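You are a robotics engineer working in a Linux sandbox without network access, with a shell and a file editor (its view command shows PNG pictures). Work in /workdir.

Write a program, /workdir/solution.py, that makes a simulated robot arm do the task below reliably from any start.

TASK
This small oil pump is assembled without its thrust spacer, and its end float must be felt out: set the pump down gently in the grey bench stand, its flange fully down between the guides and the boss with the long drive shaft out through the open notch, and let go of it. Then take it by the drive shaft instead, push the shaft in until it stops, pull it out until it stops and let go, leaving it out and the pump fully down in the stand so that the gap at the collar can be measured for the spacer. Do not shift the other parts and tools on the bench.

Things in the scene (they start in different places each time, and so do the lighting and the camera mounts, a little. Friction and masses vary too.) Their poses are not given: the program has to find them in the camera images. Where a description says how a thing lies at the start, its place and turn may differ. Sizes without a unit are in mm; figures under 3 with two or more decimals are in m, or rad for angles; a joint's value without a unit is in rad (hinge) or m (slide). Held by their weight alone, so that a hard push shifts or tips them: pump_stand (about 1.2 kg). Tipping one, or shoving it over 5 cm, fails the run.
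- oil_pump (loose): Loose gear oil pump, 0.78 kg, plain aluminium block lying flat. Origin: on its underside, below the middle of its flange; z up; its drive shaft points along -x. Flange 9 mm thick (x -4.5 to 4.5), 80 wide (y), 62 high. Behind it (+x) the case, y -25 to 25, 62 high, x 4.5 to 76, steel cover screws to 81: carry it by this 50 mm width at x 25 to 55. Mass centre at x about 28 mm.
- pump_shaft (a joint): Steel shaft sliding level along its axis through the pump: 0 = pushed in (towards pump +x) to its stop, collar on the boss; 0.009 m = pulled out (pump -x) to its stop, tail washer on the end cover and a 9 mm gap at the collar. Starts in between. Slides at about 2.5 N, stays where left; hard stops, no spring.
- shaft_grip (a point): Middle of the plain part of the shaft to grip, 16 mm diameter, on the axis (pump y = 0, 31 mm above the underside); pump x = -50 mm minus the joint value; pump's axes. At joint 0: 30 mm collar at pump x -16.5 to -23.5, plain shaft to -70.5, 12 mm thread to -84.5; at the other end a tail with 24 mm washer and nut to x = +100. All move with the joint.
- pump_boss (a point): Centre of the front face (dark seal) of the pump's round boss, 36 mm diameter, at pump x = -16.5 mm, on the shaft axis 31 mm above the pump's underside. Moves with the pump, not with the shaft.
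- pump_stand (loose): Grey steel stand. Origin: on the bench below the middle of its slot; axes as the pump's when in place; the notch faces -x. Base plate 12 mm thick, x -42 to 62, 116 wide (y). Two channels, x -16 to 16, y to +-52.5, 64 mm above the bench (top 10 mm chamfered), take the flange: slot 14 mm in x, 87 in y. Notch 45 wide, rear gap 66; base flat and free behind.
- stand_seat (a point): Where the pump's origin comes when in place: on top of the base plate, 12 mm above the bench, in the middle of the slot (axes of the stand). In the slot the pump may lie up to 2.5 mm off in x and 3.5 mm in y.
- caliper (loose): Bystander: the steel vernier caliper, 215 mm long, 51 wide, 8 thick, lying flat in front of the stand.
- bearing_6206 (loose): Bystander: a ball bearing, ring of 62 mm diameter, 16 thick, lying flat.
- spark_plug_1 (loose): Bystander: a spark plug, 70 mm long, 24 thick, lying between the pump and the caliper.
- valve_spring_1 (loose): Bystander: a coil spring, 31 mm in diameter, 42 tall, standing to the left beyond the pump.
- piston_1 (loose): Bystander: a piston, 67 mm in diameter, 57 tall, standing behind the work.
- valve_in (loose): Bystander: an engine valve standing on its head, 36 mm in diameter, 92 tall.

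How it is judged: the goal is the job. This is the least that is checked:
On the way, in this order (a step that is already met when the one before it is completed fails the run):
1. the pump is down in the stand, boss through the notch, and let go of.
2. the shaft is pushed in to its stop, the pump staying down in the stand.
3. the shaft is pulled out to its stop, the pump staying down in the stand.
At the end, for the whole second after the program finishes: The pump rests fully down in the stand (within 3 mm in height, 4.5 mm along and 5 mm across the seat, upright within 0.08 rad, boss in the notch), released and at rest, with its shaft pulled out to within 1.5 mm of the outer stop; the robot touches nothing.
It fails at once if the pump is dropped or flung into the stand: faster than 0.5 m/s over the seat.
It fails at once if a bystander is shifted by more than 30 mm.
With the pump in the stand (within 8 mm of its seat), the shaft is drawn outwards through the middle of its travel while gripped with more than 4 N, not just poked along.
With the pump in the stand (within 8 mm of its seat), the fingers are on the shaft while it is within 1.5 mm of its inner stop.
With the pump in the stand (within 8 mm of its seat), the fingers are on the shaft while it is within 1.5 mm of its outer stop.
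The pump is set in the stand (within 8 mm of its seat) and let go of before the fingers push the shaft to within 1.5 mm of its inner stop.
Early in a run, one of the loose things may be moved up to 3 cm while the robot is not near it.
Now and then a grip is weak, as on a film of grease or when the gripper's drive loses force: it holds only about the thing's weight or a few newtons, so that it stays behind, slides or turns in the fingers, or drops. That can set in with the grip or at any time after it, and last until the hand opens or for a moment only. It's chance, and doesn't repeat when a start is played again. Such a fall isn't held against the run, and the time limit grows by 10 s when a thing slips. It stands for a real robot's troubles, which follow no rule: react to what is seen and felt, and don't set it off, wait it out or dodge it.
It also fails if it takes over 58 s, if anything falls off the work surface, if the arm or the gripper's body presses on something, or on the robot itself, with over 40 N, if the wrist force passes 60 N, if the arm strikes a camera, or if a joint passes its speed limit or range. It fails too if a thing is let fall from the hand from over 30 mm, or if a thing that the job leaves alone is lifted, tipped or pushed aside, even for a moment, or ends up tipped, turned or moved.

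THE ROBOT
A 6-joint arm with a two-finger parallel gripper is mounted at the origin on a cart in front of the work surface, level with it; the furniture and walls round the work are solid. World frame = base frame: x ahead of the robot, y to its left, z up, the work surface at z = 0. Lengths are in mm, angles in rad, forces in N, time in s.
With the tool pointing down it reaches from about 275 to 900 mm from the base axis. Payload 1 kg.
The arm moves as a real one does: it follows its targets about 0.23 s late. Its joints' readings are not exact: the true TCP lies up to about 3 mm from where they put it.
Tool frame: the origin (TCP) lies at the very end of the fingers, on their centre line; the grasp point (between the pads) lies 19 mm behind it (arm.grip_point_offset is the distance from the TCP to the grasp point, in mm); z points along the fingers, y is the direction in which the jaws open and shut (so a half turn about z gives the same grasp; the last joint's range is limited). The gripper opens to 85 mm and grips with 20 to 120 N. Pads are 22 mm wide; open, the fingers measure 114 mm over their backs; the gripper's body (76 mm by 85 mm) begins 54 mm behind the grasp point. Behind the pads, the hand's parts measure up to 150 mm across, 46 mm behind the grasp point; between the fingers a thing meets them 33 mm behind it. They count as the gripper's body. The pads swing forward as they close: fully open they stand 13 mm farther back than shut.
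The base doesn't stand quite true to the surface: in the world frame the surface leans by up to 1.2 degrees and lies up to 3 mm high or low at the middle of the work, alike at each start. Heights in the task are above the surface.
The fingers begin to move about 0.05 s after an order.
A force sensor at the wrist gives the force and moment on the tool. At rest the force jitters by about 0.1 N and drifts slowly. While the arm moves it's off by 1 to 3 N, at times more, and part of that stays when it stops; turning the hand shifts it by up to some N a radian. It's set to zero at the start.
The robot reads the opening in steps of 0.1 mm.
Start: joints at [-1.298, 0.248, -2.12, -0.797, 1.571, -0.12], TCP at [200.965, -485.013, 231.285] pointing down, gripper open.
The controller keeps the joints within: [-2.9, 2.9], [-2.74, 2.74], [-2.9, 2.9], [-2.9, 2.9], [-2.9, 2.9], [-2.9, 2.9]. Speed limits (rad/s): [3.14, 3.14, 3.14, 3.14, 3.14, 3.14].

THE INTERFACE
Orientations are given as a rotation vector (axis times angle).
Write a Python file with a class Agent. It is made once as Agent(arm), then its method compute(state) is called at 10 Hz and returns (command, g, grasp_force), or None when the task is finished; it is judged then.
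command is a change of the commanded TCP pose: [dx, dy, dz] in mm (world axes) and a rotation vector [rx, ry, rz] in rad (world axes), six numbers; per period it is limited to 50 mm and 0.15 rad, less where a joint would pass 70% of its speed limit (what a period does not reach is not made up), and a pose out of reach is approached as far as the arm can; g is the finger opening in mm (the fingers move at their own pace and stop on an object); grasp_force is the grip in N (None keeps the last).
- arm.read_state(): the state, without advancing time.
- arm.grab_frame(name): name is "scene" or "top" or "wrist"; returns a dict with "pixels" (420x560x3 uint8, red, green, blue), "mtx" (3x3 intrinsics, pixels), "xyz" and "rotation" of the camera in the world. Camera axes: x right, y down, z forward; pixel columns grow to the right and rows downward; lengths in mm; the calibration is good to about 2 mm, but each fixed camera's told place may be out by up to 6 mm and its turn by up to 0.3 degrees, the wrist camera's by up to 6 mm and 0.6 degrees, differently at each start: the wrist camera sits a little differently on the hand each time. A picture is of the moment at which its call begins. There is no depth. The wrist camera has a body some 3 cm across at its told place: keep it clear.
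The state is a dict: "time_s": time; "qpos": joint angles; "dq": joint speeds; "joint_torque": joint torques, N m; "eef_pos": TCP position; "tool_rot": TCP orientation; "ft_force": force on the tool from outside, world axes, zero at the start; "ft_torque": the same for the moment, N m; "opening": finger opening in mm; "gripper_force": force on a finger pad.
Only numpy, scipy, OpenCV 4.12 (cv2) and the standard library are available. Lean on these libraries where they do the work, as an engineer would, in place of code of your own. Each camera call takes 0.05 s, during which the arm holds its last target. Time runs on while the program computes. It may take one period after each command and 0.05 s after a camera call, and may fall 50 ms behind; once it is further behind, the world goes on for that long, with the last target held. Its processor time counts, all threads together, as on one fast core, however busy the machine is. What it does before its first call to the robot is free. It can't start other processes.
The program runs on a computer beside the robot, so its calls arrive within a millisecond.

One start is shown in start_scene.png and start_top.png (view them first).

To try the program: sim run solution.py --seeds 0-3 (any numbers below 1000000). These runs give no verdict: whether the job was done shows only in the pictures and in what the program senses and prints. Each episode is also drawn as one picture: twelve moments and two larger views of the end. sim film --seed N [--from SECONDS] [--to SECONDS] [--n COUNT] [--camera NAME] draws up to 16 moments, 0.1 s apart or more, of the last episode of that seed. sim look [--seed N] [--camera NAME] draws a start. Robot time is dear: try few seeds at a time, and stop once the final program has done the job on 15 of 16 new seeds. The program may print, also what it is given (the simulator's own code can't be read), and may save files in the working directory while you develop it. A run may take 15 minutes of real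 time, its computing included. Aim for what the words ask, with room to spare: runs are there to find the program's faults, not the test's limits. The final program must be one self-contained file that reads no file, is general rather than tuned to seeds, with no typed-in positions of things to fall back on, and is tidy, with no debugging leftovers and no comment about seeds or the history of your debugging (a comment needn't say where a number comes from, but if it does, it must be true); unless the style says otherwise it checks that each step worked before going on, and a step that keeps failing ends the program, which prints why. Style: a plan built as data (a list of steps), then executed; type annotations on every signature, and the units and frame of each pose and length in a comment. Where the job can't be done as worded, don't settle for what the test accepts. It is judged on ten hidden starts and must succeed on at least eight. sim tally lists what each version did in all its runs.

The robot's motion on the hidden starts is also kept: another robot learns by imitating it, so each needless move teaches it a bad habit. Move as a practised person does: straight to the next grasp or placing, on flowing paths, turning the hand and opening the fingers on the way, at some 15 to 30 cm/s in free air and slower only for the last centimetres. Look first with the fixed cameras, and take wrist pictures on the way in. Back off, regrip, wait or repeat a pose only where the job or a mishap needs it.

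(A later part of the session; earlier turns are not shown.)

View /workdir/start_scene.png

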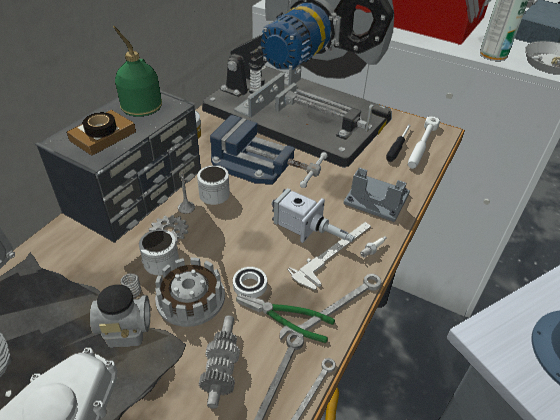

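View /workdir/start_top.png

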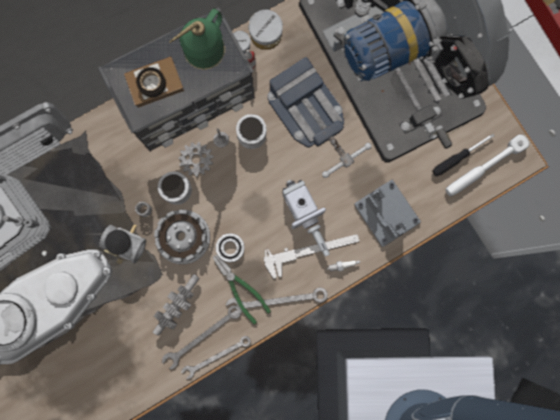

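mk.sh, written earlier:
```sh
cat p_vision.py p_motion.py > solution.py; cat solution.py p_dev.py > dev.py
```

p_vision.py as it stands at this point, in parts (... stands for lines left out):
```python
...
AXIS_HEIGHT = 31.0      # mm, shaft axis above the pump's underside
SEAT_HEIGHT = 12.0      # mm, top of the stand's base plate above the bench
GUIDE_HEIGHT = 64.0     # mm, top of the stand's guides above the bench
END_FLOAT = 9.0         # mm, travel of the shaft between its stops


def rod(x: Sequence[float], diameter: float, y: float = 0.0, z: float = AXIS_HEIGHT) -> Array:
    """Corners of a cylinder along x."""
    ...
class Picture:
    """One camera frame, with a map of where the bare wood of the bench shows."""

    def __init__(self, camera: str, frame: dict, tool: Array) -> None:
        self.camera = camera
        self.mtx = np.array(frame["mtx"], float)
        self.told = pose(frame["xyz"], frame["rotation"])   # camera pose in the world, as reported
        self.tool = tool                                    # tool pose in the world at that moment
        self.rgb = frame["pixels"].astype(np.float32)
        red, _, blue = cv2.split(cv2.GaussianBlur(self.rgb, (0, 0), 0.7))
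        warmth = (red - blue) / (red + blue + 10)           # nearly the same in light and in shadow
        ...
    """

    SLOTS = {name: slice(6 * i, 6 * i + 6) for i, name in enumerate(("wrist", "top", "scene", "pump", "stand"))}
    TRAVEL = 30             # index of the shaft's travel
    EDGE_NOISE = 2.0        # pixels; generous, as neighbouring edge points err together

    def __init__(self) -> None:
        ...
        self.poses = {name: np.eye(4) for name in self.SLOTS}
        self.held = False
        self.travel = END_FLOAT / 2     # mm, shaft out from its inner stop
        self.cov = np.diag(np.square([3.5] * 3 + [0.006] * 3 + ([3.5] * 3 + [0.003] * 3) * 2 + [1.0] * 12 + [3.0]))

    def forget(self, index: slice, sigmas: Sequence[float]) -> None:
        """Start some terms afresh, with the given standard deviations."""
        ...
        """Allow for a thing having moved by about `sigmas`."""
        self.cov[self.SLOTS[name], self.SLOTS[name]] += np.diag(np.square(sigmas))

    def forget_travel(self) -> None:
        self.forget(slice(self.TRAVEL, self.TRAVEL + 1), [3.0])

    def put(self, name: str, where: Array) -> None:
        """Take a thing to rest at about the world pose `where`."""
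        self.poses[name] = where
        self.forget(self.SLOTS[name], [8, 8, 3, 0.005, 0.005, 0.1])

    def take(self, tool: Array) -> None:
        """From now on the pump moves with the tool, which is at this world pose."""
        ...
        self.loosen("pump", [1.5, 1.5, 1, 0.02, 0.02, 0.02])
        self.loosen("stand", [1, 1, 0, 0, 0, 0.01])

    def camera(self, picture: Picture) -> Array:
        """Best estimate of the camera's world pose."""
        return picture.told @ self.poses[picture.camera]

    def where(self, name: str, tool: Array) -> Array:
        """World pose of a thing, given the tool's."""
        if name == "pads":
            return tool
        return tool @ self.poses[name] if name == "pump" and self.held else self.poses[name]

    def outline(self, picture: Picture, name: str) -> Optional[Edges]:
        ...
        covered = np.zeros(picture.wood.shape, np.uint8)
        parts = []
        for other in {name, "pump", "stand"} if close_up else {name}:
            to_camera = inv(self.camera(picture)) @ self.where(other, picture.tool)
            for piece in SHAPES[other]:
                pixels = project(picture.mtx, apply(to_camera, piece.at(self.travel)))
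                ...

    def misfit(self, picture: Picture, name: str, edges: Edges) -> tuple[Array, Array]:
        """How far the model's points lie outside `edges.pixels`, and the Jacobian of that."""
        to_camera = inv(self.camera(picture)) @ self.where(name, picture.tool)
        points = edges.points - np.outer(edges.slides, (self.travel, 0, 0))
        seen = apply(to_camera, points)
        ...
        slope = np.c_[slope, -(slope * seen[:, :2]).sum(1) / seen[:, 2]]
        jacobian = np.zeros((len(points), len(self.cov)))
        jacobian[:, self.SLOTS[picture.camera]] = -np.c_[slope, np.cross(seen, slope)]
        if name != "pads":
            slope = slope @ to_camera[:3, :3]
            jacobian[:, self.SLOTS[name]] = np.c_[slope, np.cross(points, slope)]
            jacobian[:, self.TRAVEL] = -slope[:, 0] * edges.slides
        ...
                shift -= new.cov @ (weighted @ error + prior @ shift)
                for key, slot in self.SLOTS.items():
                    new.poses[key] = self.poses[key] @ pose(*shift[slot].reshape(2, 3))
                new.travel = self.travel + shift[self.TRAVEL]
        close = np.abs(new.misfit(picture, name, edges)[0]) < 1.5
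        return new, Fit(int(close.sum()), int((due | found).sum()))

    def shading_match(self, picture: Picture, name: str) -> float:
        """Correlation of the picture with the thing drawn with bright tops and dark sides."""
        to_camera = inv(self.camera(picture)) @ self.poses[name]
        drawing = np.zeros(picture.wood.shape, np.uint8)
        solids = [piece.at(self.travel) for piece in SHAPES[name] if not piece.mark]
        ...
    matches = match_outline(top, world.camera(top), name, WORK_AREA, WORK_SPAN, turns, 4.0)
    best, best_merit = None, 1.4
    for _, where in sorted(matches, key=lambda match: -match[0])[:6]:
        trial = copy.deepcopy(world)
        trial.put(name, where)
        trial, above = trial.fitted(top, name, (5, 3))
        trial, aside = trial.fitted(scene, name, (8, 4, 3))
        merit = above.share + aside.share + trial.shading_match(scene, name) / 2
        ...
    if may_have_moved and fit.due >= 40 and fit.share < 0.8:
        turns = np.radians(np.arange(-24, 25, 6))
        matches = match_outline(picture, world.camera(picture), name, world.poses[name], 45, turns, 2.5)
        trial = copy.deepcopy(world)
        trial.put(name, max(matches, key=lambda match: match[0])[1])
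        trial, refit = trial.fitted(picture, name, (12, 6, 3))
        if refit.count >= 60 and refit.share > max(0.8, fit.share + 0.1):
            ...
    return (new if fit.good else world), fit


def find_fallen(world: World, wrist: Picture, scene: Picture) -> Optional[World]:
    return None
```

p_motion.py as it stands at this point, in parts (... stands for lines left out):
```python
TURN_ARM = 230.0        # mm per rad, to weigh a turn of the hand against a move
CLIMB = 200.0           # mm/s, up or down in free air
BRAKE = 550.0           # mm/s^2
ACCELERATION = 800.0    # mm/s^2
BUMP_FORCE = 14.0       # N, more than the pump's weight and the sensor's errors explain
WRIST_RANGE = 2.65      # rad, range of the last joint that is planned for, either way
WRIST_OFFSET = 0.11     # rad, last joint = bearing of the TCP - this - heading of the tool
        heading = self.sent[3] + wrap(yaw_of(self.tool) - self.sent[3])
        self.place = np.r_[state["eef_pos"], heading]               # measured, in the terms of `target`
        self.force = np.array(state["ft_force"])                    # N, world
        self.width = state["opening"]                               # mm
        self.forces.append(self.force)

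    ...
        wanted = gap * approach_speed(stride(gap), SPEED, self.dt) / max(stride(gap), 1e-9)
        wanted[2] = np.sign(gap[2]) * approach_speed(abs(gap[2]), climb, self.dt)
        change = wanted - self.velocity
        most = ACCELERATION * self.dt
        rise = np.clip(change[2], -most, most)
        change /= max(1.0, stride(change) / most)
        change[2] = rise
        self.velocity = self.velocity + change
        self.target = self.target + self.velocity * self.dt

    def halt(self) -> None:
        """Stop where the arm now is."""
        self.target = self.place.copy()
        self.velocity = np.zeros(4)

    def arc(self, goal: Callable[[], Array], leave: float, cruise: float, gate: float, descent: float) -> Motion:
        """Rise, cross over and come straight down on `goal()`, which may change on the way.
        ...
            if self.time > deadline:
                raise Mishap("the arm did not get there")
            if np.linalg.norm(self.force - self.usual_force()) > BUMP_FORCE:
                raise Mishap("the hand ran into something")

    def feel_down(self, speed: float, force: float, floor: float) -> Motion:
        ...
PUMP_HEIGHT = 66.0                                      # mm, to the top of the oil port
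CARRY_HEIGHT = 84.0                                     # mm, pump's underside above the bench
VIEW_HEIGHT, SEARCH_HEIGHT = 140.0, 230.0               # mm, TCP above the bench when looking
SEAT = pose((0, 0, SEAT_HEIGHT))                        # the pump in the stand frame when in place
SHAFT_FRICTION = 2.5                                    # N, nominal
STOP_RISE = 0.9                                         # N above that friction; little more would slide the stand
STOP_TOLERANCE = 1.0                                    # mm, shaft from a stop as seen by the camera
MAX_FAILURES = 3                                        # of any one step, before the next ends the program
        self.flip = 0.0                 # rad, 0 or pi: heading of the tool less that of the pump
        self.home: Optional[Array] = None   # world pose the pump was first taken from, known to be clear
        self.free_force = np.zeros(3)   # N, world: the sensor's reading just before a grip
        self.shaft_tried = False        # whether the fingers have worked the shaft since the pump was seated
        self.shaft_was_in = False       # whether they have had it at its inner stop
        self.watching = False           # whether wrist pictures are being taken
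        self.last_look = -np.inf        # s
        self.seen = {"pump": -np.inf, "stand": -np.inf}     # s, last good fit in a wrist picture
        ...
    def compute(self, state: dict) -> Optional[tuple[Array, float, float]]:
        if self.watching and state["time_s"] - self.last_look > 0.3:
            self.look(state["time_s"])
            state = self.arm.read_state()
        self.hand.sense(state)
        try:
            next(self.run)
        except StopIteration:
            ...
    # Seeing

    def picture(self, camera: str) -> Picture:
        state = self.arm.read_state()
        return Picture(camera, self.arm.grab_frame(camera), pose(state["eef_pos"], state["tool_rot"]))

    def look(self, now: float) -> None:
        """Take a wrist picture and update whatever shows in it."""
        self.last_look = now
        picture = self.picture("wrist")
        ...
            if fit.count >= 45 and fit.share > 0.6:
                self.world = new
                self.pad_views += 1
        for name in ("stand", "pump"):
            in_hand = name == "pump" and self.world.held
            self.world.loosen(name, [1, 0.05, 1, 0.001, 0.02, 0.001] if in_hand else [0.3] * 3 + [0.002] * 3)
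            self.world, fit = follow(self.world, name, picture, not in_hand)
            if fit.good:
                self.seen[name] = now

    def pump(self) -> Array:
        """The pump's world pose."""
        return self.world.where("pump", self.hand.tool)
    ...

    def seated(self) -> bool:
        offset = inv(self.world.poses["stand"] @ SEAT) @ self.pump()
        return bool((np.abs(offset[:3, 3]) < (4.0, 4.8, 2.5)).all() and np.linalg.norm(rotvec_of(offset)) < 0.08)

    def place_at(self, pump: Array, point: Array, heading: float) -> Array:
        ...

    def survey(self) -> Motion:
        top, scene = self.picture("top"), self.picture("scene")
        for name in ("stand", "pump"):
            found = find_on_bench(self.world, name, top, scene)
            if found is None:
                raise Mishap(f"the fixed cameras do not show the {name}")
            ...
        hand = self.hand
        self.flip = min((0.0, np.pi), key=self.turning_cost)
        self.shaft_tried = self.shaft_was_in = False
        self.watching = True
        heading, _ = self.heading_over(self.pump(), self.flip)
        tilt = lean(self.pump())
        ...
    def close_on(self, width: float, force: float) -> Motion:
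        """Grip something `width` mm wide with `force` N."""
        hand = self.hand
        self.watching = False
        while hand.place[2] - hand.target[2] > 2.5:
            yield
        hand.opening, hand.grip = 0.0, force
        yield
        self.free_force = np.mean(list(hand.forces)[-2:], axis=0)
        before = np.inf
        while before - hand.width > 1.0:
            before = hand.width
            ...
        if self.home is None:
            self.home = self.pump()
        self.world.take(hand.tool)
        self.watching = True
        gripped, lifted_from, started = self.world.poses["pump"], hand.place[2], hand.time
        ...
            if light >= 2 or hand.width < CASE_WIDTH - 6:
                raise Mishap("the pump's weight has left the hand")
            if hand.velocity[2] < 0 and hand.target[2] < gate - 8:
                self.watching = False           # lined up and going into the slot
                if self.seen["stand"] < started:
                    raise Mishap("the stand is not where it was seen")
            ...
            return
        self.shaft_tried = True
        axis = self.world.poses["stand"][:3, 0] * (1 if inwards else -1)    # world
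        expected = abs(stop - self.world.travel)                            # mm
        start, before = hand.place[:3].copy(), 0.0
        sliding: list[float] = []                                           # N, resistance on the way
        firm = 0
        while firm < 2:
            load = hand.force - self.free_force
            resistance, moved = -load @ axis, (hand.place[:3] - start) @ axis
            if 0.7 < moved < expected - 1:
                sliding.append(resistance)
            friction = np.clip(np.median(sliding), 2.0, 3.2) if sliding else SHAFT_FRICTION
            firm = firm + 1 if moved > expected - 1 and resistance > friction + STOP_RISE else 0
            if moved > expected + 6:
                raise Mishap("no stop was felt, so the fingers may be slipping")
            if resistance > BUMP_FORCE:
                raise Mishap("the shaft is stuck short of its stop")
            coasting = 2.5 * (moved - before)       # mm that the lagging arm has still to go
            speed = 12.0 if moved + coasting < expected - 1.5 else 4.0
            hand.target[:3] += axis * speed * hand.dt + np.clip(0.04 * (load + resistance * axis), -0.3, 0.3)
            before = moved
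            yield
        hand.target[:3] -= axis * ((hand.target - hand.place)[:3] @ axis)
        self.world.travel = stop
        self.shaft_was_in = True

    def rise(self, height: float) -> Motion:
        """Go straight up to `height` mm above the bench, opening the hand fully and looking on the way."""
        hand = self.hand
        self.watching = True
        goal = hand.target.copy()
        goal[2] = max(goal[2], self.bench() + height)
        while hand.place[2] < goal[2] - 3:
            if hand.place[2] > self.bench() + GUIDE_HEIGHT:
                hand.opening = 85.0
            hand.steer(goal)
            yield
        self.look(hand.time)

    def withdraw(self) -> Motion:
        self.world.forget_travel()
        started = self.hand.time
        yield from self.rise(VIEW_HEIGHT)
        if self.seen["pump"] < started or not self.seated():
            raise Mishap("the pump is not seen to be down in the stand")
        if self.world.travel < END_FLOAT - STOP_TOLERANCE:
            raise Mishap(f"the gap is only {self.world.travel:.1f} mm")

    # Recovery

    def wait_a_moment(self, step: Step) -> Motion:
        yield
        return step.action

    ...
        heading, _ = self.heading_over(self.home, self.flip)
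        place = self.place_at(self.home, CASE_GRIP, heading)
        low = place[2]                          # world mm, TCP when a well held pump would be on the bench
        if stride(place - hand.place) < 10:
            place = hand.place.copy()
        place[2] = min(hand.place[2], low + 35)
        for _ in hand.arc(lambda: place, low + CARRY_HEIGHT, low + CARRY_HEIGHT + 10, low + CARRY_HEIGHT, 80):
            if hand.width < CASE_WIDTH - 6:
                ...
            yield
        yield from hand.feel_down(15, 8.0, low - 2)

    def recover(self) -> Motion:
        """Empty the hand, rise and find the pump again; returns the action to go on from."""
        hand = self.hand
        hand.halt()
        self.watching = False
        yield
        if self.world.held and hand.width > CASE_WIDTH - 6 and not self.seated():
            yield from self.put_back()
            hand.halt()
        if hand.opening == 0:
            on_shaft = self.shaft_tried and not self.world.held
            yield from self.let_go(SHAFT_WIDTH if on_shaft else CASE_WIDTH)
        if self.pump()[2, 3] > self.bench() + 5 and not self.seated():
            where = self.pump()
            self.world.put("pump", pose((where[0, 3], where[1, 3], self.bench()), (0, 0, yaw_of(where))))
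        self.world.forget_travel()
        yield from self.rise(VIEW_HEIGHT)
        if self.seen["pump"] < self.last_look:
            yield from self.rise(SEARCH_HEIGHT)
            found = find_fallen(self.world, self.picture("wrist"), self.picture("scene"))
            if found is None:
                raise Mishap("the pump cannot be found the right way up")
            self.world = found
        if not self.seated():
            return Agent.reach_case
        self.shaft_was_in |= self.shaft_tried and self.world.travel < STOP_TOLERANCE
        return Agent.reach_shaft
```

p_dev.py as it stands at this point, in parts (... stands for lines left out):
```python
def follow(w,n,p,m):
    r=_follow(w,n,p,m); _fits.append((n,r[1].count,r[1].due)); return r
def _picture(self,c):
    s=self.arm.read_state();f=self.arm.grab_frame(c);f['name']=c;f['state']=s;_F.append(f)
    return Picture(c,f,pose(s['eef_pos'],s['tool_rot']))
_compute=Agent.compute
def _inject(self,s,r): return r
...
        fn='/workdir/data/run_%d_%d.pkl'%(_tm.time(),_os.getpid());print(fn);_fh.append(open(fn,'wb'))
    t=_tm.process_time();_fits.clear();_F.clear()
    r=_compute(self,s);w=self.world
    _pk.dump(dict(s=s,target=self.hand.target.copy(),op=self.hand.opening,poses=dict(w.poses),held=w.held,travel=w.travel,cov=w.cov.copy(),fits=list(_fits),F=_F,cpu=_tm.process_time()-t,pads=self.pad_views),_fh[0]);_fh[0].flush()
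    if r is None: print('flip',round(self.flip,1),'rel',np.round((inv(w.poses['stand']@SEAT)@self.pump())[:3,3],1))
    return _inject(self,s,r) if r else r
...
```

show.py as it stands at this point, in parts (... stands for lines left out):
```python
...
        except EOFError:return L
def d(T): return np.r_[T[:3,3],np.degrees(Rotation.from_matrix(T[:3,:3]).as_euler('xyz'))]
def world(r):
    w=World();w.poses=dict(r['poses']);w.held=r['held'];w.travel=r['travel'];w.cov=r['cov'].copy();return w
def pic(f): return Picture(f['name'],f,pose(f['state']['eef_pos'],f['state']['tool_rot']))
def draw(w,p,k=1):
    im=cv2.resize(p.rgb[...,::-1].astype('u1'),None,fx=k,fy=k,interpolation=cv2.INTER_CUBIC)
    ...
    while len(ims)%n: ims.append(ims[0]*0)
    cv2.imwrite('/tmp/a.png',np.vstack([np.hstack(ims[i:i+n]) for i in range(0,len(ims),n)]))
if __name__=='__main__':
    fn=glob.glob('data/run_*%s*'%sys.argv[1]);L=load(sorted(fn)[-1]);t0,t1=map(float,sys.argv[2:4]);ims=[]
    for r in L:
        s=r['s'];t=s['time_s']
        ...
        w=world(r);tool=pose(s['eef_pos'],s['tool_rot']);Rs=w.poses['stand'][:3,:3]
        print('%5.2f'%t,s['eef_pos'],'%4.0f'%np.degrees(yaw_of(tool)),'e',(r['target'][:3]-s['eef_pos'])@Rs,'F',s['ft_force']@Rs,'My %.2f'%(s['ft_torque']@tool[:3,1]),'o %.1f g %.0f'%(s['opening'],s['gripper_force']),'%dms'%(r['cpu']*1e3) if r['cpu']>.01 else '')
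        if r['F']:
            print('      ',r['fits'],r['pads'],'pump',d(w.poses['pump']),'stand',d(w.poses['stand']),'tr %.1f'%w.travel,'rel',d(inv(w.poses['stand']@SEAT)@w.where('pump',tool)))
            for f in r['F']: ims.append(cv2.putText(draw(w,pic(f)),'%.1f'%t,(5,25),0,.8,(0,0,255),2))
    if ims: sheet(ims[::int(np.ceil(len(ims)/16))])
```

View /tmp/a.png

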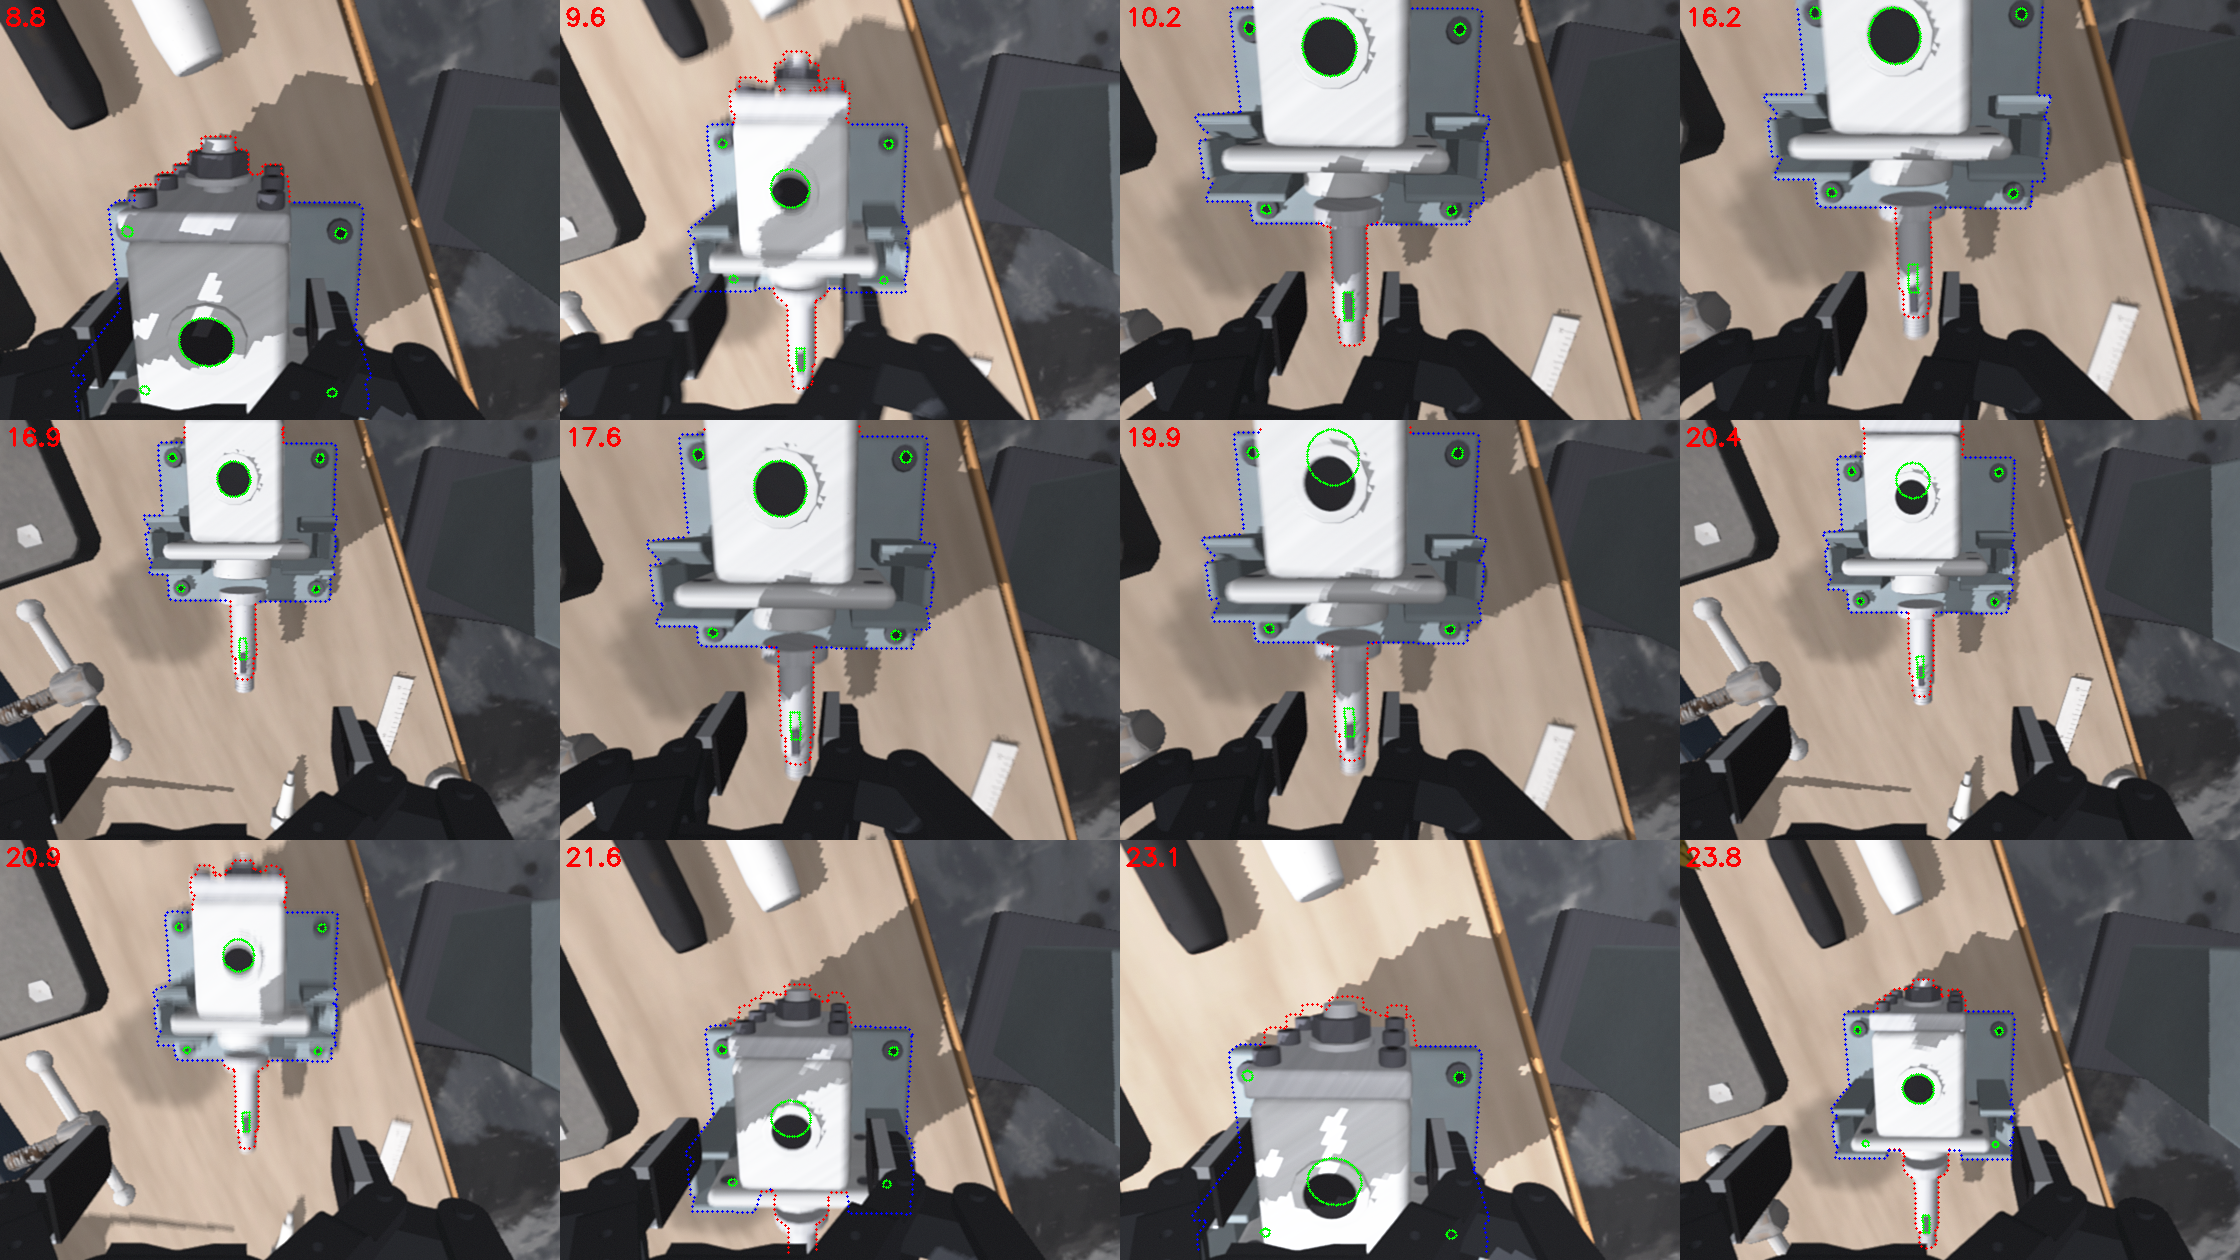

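```bash
cd /workdir; python - <<'E'
def sub(s,a,b):
    assert s.count(a)==1,(s.count(a),a); return s.replace(a,b)
s=open('p_vision.py').read()
s=sub(s,"def __init__(self, camera: str, frame: dict, tool: Array) -> None:","def __init__(self, camera: str, frame: dict, before: dict, after: dict) -> None:\n        \"\"\"`before` and `after` are the robot's states on either side of the camera call.\"\"\"")
s=sub(s,"""        self.tool = tool                                    # tool pose in the world at that moment
""","""        self.tool = pose(before["eef_pos"], before["tool_rot"])     # world, at that moment
        self.speed = np.zeros(6)                            # of the camera in its own frame, mm/s and rad/s
        if camera == "wrist":
            moved = inv(self.told) @ pose(after["eef_pos"], after["tool_rot"]) @ inv(self.tool) @ self.told
            self.speed = np.r_[moved[:3, 3], rotvec_of(moved)] / max(after["time_s"] - before["time_s"], 0.05)
""")
s=sub(s,"""    TRAVEL = 30             # index of the shaft's travel
""","""    TRAVEL, DELAY = 30, 31  # indices of the last two terms
""")
s=sub(s,"""        self.cov = np.diag(np.square([3.5] * 3 + [0.006] * 3 + ([3.5] * 3 + [0.003] * 3) * 2 + [1.0] * 12 + [3.0]))
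""","""        self.delay = 0.0                # s, by which motion blur makes a wrist picture seem late
        wrist, fixed = [3.5] * 3 + [0.006] * 3, [3.5] * 3 + [0.003] * 3
        self.cov = np.diag(np.square(wrist + fixed + fixed + [1.0] * 12 + [3.0, 0.01]))
""")
s=sub(s,'''    def camera(self, picture: Picture) -> Array:
        """Best estimate of the camera's world pose."""
        return picture.told @ self.poses[picture.camera]
''','''    def on_hand(self, name: str) -> bool:
        return name == "pads" or (name == "pump" and self.held)

    def camera(self, picture: Picture) -> Array:
        """Best estimate of the camera's world pose."""
        return picture.told @ self.poses[picture.camera] @ pose(*(-self.delay * picture.speed).reshape(2, 3))

    def view(self, picture: Picture, name: str) -> Array:
        """A thing's pose in the frame of the camera."""
        camera = picture.told @ self.poses[picture.camera] if self.on_hand(name) else self.camera(picture)
        return inv(camera) @ self.where(name, picture.tool)
''')
s=sub(s,'if name == "pump" and self.held else self.poses[name]','if self.on_hand(name) else self.poses[name]')
s=sub(s,"inv(self.camera(picture)) @ self.where(other, picture.tool)","self.view(picture, other)")
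s=sub(s,"inv(self.camera(picture)) @ self.where(name, picture.tool)","self.view(picture, name)")
s=sub(s,"inv(self.camera(picture)) @ self.poses[name]","self.view(picture, name)")
s=sub(s,'''        if name != "pads":
            slope''','''        if not self.on_hand(name):
            jacobian[:, self.DELAY] = -jacobian[:, self.SLOTS[picture.camera]] @ picture.speed
        if name != "pads":
            slope''')
s=sub(s,"new.travel = self.travel + shift[self.TRAVEL]","new.travel, new.delay = self.travel + shift[self.TRAVEL], self.delay + shift[self.DELAY]")
s=sub(s,'''    def forget_travel(self) -> None:
        self.forget(slice(self.TRAVEL, self.TRAVEL + 1), [3.0])

    def put(self, name: str, where: Array) -> None:
        """Take a thing to rest at about the world pose `where`."""
        self.poses[name] = where
        self.forget(self.SLOTS[name], [8, 8, 3, 0.005, 0.005, 0.1])
''','''    def supposing(self, name: str, where: Array, sigmas: Sequence[float] = (8, 8, 3, 0.005, 0.005, 0.1),
                  travel: Optional[float] = None) -> World:
        """A copy with a thing at about the world pose `where`, and the shaft about `travel` mm out."""
        new = copy.deepcopy(self)
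        new.poses[name] = where
        new.forget(self.SLOTS[name], sigmas)
        if travel is not None:
            new.travel = travel
            new.forget(slice(self.TRAVEL, self.TRAVEL + 1), [3.0])
        return new
''')
s=sub(s,'''        trial = copy.deepcopy(world)
        trial.put(name, where)
        trial, above = trial.fitted(top''','''        trial, above = world.supposing(name, where).fitted(top''')
s=sub(s,'''        trial = copy.deepcopy(world)
        trial.put(name, max(matches, key=lambda match: match[0])[1])
''','''        trial = world.supposing(name, max(matches, key=lambda match: match[0])[1])
''')
s=s[:s.index("def find_fallen")]+'''def find_in_stand(world: World, wrist: Picture) -> Optional[World]:
    """Look for the pump in its seat, with its shaft anywhere between the stops."""
    seat = world.poses["stand"] @ SEAT
    trials = [world.supposing("pump", seat @ pose((x, 0, 0)), (2, 3, 1.5, 0.015, 0.015, 0.03), travel)
              .fitted(wrist, "pump", (12, 6, 3)) for x in (-2, 2) for travel in (1.0, END_FLOAT - 1)]
    found, fit = max(trials, key=lambda trial: trial[1].count)
    return found if fit.count >= 50 and fit.share >= 0.8 else None


def find_fallen(world: World, wrist: Picture, scene: Picture) -> Optional[World]:
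    matches = match_outline(wrist, world.camera(wrist), "pump", pose((*wrist.tool[:2, 3], world.poses["stand"][2, 3])), 150, np.radians(np.arange(0, 360, 8)), 3.0)
    found, fit = world.supposing("pump", max(matches, key=lambda match: match[0])[1], travel=4.5).fitted(wrist, "pump", (12, 6, 3))
    return found if fit.count >= 60 and fit.share >= 0.8 else None
'''
s=sub(s,"END_FLOAT = 9.0         # mm, travel of the shaft between its stops\n","END_FLOAT = 9.0         # mm, travel of the shaft between its stops\nSEAT = pose((0, 0, SEAT_HEIGHT))    # the pump in the stand frame when in place\n")
open('p_vision.py','w').write(s)

s=open('p_motion.py').read()
s=sub(s,"SEAT = pose((0, 0, SEAT_HEIGHT))                        # the pump in the stand frame when in place\n","SLOT_PLAY = 5.0                                         # mm, of the flange along the shaft\nSENSOR_LEVER = 190.0                                    # mm, from the wrist sensor to the gripped shaft\n")
s=sub(s,"STOP_RISE = 0.9                                         # N above that friction; little more would slide the stand","STOP_RISE = 0.55                                        # N above that friction; 2 N would slide the stand")
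s=sub(s,"ACCELERATION = 800.0    # mm/s^2","SPEED_UP, SLOW_DOWN = 450.0, 800.0      # mm/s^2, at most")
s=sub(s,"BUMP_FORCE = 14.0 ","BUMP_FORCE = 20.0 ")
s=sub(s,'''        most = ACCELERATION * self.dt
        rise = np.clip(change[2], -most, most)
        change /= max(1.0, stride(change) / most)
''','''        most = self.dt * (SPEED_UP if change[2] * self.velocity[2] >= 0 else SLOW_DOWN)
        rise = np.clip(change[2], -most, most)
        most = self.dt * (SPEED_UP if stride(wanted) > stride(self.velocity) else SLOW_DOWN)
        change /= max(1.0, stride(change) / most)
''')
s=sub(s,'''    def halt(self) -> None:
        """Stop where the arm now is."""
        self.target = self.place.copy()
        self.velocity = np.zeros(4)
''','''    def stop(self) -> Motion:
        """Brake, and let the arm catch up."""
        goal = self.target + self.velocity * 0.15
        goal[2] = max(goal[2], self.target[2])
        for _ in range(4):
            self.steer(goal)
            yield
        self.velocity = np.zeros(4)
''')
s=sub(s,'''                raise Mishap("the hand ran into something")''','''                self.target, self.velocity = self.place + (0, 0, 3, 0), np.zeros(4)
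                raise Mishap("the hand ran into something")''')
s=sub(s,'''        self.width = state["opening"]   ''','''        self.moment = np.array(state["ft_torque"]) * 1000           # N mm, world, about the sensor
        self.width = state["opening"]   ''')
s=sub(s,'''        self.shaft_tried = False        #''','''        self.free_moment = np.zeros(3)  # N mm, world: likewise
        self.shaft_tried = False        #''')
s=sub(s,"        self.watching = False           # whether wrist pictures are being taken","        self.watching: tuple[str, ...] = ()     # what is being followed in wrist pictures")
s=s.replace("self.watching = True",'self.watching = ("stand", "pump")').replace("self.watching = False           # lined","self.watching = ()              # lined").replace("self.watching = False","self.watching = ()")
s=sub(s,'''        state = self.arm.read_state()
        return Picture(camera, self.arm.grab_frame(camera), pose(state["eef_pos"], state["tool_rot"]))
''','''        before = self.arm.read_state()
        return Picture(camera, self.arm.grab_frame(camera), before, self.arm.read_state())
''')
s=sub(s,'''    def look(self, now: float) -> None:
        """Take a wrist picture and update whatever shows in it."""''','''    def look(self, now: float) -> Picture:
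        """Take a wrist picture and update from it the things being watched."""''')
s=sub(s,'''        for name in ("stand", "pump"):
            in_hand = name == "pump" and self.world.held
''','''        for name in self.watching:
            in_hand = self.world.on_hand(name)
''')
s=sub(s,'''                self.seen[name] = now
''','''                self.seen[name] = now
        return picture
''')
s=sub(s,'''        return bool((np.abs(offset[:3, 3]) < (4.0, 4.8, 2.5)).all() and np.linalg.norm(rotvec_of(offset)) < 0.08)''','''        x, y, z = offset[:3, 3]
        return bool(abs(x) < 4 and abs(y) < 5 and -5 < z < 2.5 and lean(offset) < 0.05 and abs(yaw_of(offset)) < 0.1)''')
s=sub(s,'''        self.free_force = np.mean(list(hand.forces)[-2:], axis=0)
''','''        self.free_force, self.free_moment = hand.force, hand.moment
''')
a=s.index("        expected = abs(stop - self.world.travel)");b=s.index("    # Recovery")
s=s[:a]+'''        expected = abs(stop - self.world.travel)                            # mm
        start = hand.place[:3].copy()                                       # world
        sliding: list[float] = []                                           # N, resistance on the way
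        firm = 0
        while firm < 2:
            load = hand.force - self.free_force
            by_moment = np.cross(hand.tool[:3, 2], hand.moment - self.free_moment) @ axis / SENSOR_LEVER
            resistance = (2 * by_moment - load @ axis) / 3      # the moment is the steadier reading
            moved = (hand.place[:3] - start) @ axis
            if 0.7 < moved < expected - 1:
                sliding.append(resistance)
            friction = np.clip(np.median(sliding), 2.4, 3.2) if sliding else SHAFT_FRICTION
            firm = firm + 1 if moved > expected - 1 and resistance > friction + STOP_RISE else 0
            if moved > expected + SLOT_PLAY + 2.5:
                raise Mishap("no stop was felt, so the fingers may be slipping")
            if resistance > 12:
                raise Mishap("the shaft is stuck short of its stop")
            speed = 14.0 if (hand.target[:3] - start) @ axis < expected - 0.5 else 5.0
            across = load - (load @ axis) * axis - (0, 0, 1.5)  # a light press keeps the pump down
            hand.target[:3] += axis * speed * hand.dt + np.clip(0.03 * across, -0.3, 0.3)
            yield
        hand.target[:3] -= axis * ((hand.target - hand.place)[:3] @ axis)
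        self.world.travel = stop
        self.shaft_was_in = True

    def rise_and_look(self, height: float) -> Motion:
        """Go straight up to `height` mm above the bench, opening the hand fully; returns a wrist picture."""
        hand = self.hand
        self.watching = ()
        goal = hand.target.copy()
        goal[2] = max(goal[2], self.bench() + height)
        deadline = hand.time + 4
        while hand.place[2] < goal[2] - 5 and hand.time < deadline:
            if hand.place[2] > self.bench() + GUIDE_HEIGHT - 10:
                hand.opening = 85.0
            hand.steer(goal)
            yield
        self.watching = ("stand",)
        return self.look(hand.time)

    def withdraw(self) -> Motion:
        picture = yield from self.rise_and_look(VIEW_HEIGHT)
        found = find_in_stand(self.world, picture)
        self.world = found or self.world
        if found is None or not self.seated():
            raise Mishap("the pump is not seen to be down in the stand")
        if self.world.travel < END_FLOAT - STOP_TOLERANCE:
            raise Mishap(f"the gap is only {self.world.travel:.1f} mm")

'''+s[b:]
a=s.index("    def recover(");b=s.index("        if not self.seated():\n            return Agent.reach_case")
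s=s[:a]+'''    def recover(self) -> Motion:
        """Empty the hand, rise and find the pump again; returns the action to go on from."""
        hand = self.hand
        self.watching = ()
        yield from hand.stop()
        if self.world.held and hand.width > CASE_WIDTH - 6 and not self.seated():
            yield from self.put_back()
        if hand.opening == 0:
            yield from self.let_go(SHAFT_WIDTH if self.shaft_tried else CASE_WIDTH)
        for height in (VIEW_HEIGHT, SEARCH_HEIGHT):
            wrist = yield from self.rise_and_look(height)
            found = find_in_stand(self.world, wrist) or find_fallen(self.world, wrist, self.picture("scene"))
            if found:
                break
        else:
            raise Mishap("the pump cannot be found the right way up")
        self.world = found
        self.seen["pump"] = hand.time
'''+s[b:]
s=sub(s,'''        if stride(place - hand.place) < 10:
            place = hand.place.copy()
''','')
open('p_motion.py','w').write(s)
s=open('p_dev.py').read()
s=sub(s,"f['state']=s;_F","f['state']=s;f['after']=self.arm.read_state();_F").replace("pose(s['eef_pos'],s['tool_rot']))","s,f['after'])").replace("travel=w.travel,","travel=w.travel,delay=w.delay,")
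open('p_dev.py','w').write(s)
s=open('show.py').read()
s=sub(s,"pose(f['state']['eef_pos'],f['state']['tool_rot']))","f['state'],f.get('after',f['state']))").replace("w.cov=r['cov'].copy();","w.cov[:len(r['cov']),:len(r['cov'])]=r['cov'];w.delay=r.get('delay',0);").replace("'tr %.1f'%w.travel","'tr %.1f dl %.0f'%(w.travel,w.delay*1e3)")
open('show.py','w').write(s)
E
sh mk.sh; cat > /tmp/t5.py <<'E'
import sys;sys.path.insert(0,'/workdir')
from show import *
for fn in sorted(glob.glob('data/run_*'))[-4:]:
    print(fn)
    for r in load(fn):
        for f in r['F']:
            if f['name']=='wrist' and f['state']['opening']>84.5 and r['s']['time_s']<4:
                w=World();w.poses['pump']=r['poses']['pump'];w.poses['stand']=r['poses']['stand'];n,fit=w.fitted(pic(f),'pads',(24,12,6,3));print('%.1f'%r['s']['time_s'],fit,d(n.poses['wrist']),d(r['poses']['wrist']))
E
python /tmp/t5.py; sim run dev.py --seeds 4,13,17
```

```text
data/run_1799221112_2148.pkl
0.3 Fit(count=4, due=8) [ 1.2 -0.4  0.7  0.0  0.0 -0.0] [0.0 0.0 0.0 0.0 0.0 0.0]
0.5 Fit(count=4, due=8) [ 2.0 -1.7  1.5  0.0  0.1  0.0] [0.0 0.0 0.0 0.0 0.0 0.0]
0.8 Fit(count=7, due=24) [-3.9  2.1 -2.0 -0.1 -0.1 -0.0] [0.0 0.0 0.0 0.0 0.0 0.0]
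1.2 Fit(count=18, due=28) [-7.0  2.3 -3.3 -0.1 -0.2  0.0] [0.0 0.0 0.0 0.0 0.0 0.0]
1.5 Fit(count=3, due=6) [-0.2 -0.6 -0.0  0.0 -0.0  0.0] [0.0 0.0 0.0 0.0 0.0 0.0]
1.9 Fit(count=9, due=16) [ 1.1 -1.3  0.7  0.0  0.0  0.0] [-0.7  0.4  2.8 -0.0  0.1 -0.1]
2.2 Fit(count=13, due=20) [ 0.2  2.1 -0.1 -0.0 -0.0 -0.0] [ 0.2 -2.0  2.1  0.1  0.4 -0.4]
2.6 Fit(count=11, due=17) [ 3.4 -2.5  2.1  0.1  0.1  0.0] [ 0.4 -2.8  1.8  0.1  0.4 -0.4]
2.9 Fit(count=19, due=42) [ 3.7 -2.6  1.9  0.1  0.1  0.0] [ 1.3 -2.7  1.6  0.1  0.4 -0.2]
data/run_1799221112_2150.pkl
0.3 Fit(count=6, due=6) [-0.8  3.0 -1.1 -0.1 -0.0 -0.0] [0.0 0.0 0.0 0.0 0.0 0.0]
0.5 Fit(count=6, due=6) [-0.8  2.9 -1.1 -0.1 -0.0 -0.0] [0.0 0.0 0.0 0.0 0.0 0.0]
0.8 Fit(count=8, due=12) [-2.4  0.8 -1.3 -0.0 -0.1  0.0] [0.0 0.0 0.0 0.0 0.0 0.0]
1.2 Fit(count=10, due=13) [-0.7  2.4  0.7 -0.0 -0.0 -0.0] [0.0 0.0 0.0 0.0 0.0 0.0]
1.5 Fit(count=33, due=44) [-0.8  3.2 -1.2 -0.1 -0.0 -0.1] [0.0 0.0 0.0 0.0 0.0 0.0]
1.9 Fit(count=46, due=62) [-1.7  3.7  0.6 -0.1 -0.0 -0.0] [0.0 0.0 0.0 0.0 0.0 0.0]
2.2 Fit(count=45, due=52) [-1.6  3.6  0.4 -0.1 -0.0 -0.0] [ 0.7  2.1  0.7 -0.1  0.1  0.0]
2.6 Fit(count=38, due=60) [-1.5  3.7  0.7 -0.1 -0.1 -0.1] [-0.2  3.5  0.8 -0.1  0.2 -0.3]
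2.9 Fit(count=34, due=40) [-1.7  3.1  0.7 -0.1 -0.1 -0.0] [-1.0  4.2  0.7 -0.0  0.3 -0.5]
data/run_1799221450_2242.pkl
0.3 Fit(count=6, due=6) [-2.6 -3.6  0.0  0.1 -0.0  0.1] [0.0 0.0 0.0 0.0 0.0 0.0]
0.7 Fit(count=7, due=9) [-2.7 -3.6 -0.0  0.1 -0.1  0.1] [0.0 0.0 0.0 0.0 0.0 0.0]
1.1 Fit(count=8, due=13) [-3.0 -2.8  1.3  0.1 -0.0  0.1] [0.0 0.0 0.0 0.0 0.0 0.0]
1.4 Fit(count=15, due=28) [-2.6 -2.8  0.3  0.1 -0.1  0.1] [0.0 0.0 0.0 0.0 0.0 0.0]
1.8 Fit(count=15, due=32) [ 6.8 -8.8 -7.5  0.1  0.2  0.0] [ 3.0 -2.4 -0.6  0.2  0.2  0.0]
2.1 Fit(count=28, due=52) [-1.6 -3.7 -0.2  0.1 -0.1 -0.0] [ 2.0 -2.7 -2.2  0.2  0.2 -0.3]
2.5 Fit(count=50, due=70) [-1.7 -4.6 -1.8  0.1 -0.1 -0.0] [-3.1 -4.9 -2.1  0.2  0.3 -0.5]
2.8 Fit(count=50, due=57) [-1.8 -4.5 -1.8  0.1 -0.1 -0.0] [-3.0 -4.9 -2.1  0.2  0.2 -0.5]
3.1 Fit(count=35, due=48) [-1.7 -4.7 -1.9  0.1 -0.1 -0.0] [-3.0 -4.9 -2.1  0.2  0.2 -0.5]
data/run_1799221450_2243.pkl
0.3 Fit(count=6, due=6) [-0.8  3.0 -1.1 -0.1 -0.0 -0.0] [0.0 0.0 0.0 0.0 0.0 0.0]
0.7 Fit(count=14, due=16) [-0.6  2.8 -1.0 -0.1 -0.0 -0.0] [0.0 0.0 0.0 0.0 0.0 0.0]
1.0 Fit(count=5, due=9) [ 0.6  3.2 -0.7 -0.1  0.0 -0.0] [0.0 0.0 0.0 0.0 0.0 0.0]
1.4 Fit(count=29, due=37) [-0.8  3.1 -1.2 -0.1 -0.0 -0.0] [0.0 0.0 0.0 0.0 0.0 0.0]
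1.7 Fit(count=32, due=51) [ 1.9  1.4 -7.2 -0.1 -0.0 -0.1] [0.0 0.0 0.0 0.0 0.0 0.0]
2.1 Fit(count=36, due=49) [-1.3  3.4 -0.0 -0.1 -0.1 -0.0] [ 1.1  1.9 -0.1 -0.1  0.1 -0.0]
2.4 Fit(count=40, due=62) [-1.6  3.6  0.5 -0.1 -0.1 -0.1] [-0.2  3.1  1.2 -0.1  0.1 -0.3]
2.8 Fit(count=32, due=44) [-1.7  3.3  0.7 -0.1 -0.0 -0.1] [-0.7  3.9  1.1 -0.1  0.2 -0.5]
3.1 Fit(count=40, due=49) [-2.6  0.4 -5.4 -0.1 -0.1  0.1] [-1.5  4.7 -0.2 -0.0  0.3 -0.6]
seed 4: ran (19.14 s, 0.24 s of it while the program computed)
  peaks (forces smoothed over 0.04 s; joint_speed as a share of its limit): {'wrist_N': 9.23, 'joint_speed': 0.52}
  printed:
    /workdir/data/run_1799221677_2361.pkl
      0.0 s  find the pump and the stand
      0.0 s  reach for the case
      5.1 s  grip the case
      5.6 s  carry the pump into the stand
      9.9 s  set the pump down
     10.5 s  let go of the case
     10.6 s  reach for the shaft
     12.3 s  grip the shaft
     12.9 s  push the shaft in
     14.2 s  pull the shaft out
     16.5 s  let go of the shaft
     16.6 s  withdraw and check the gap
    Done: the pump is seated, with a gap of 9.5 mm seen at the collar
    flip 3.1 rel [-0.8  2.5 -2.3]
seed 13: stopped at 35.48 s: the force at the wrist passed 60 N (35.48 s, 0.47 s of it while the program computed)
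  peaks (forces smoothed over 0.04 s; joint_speed as a share of its limit): {'wrist_N': 64.2, 'joint_speed': 0.36}
  printed:
    /workdir/data/run_1799221677_2360.pkl
      0.0 s  find the pump and the stand
      0.0 s  reach for the case
      4.7 s  grip the case
      5.3 s  carry the pump into the stand
      8.9 s  could not carry the pump into the stand: the hand ran into something
     16.5 s  reach for the case
     18.0 s  grip the case
     18.4 s  carry the pump into the stand
     22.0 s  could not carry the pump into the stand: the hand ran into something
     29.9 s  reach for the case
     31.3 s  grip the case
     31.8 s  carry the pump into the stand
     35.4 s  could not carry the pump into the stand: the hand ran into something
seed 17: ran (29.69 s, 0.34 s of it while the program computed)
  peaks (forces smoothed over 0.04 s; joint_speed as a share of its limit): {'wrist_N': 20.07, 'joint_speed': 0.59}
  printed:
    /workdir/data/run_1799221677_2362.pkl
      0.0 s  find the pump and the stand
      0.0 s  reach for the case
      4.7 s  grip the case
      5.2 s  carry the pump into the stand
      8.1 s  could not carry the pump into the stand: the hand ran into something
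     15.3 s  reach for the case
     16.7 s  grip the case
     17.1 s  carry the pump into the stand
     20.7 s  set the pump down
     21.3 s  let go of the case
     21.4 s  reach for the shaft
     23.2 s  grip the shaft
     23.8 s  push the shaft in
     25.2 s  pull the shaft out
     27.1 s  let go of the shaft
     27.2 s  withdraw and check the gap
    Done: the pump is seated, with a gap of 9.2 mm seen at the collar
    flip 3.1 rel [-1.9  2.2 -0.5]
seed 4 drawn, picture: /workdir/pics/film_12_4.png
seed 13 drawn, picture: /workdir/pics/film_12_13.png
seed 17 drawn, picture: /workdir/pics/film_12_17.png
3 run
```

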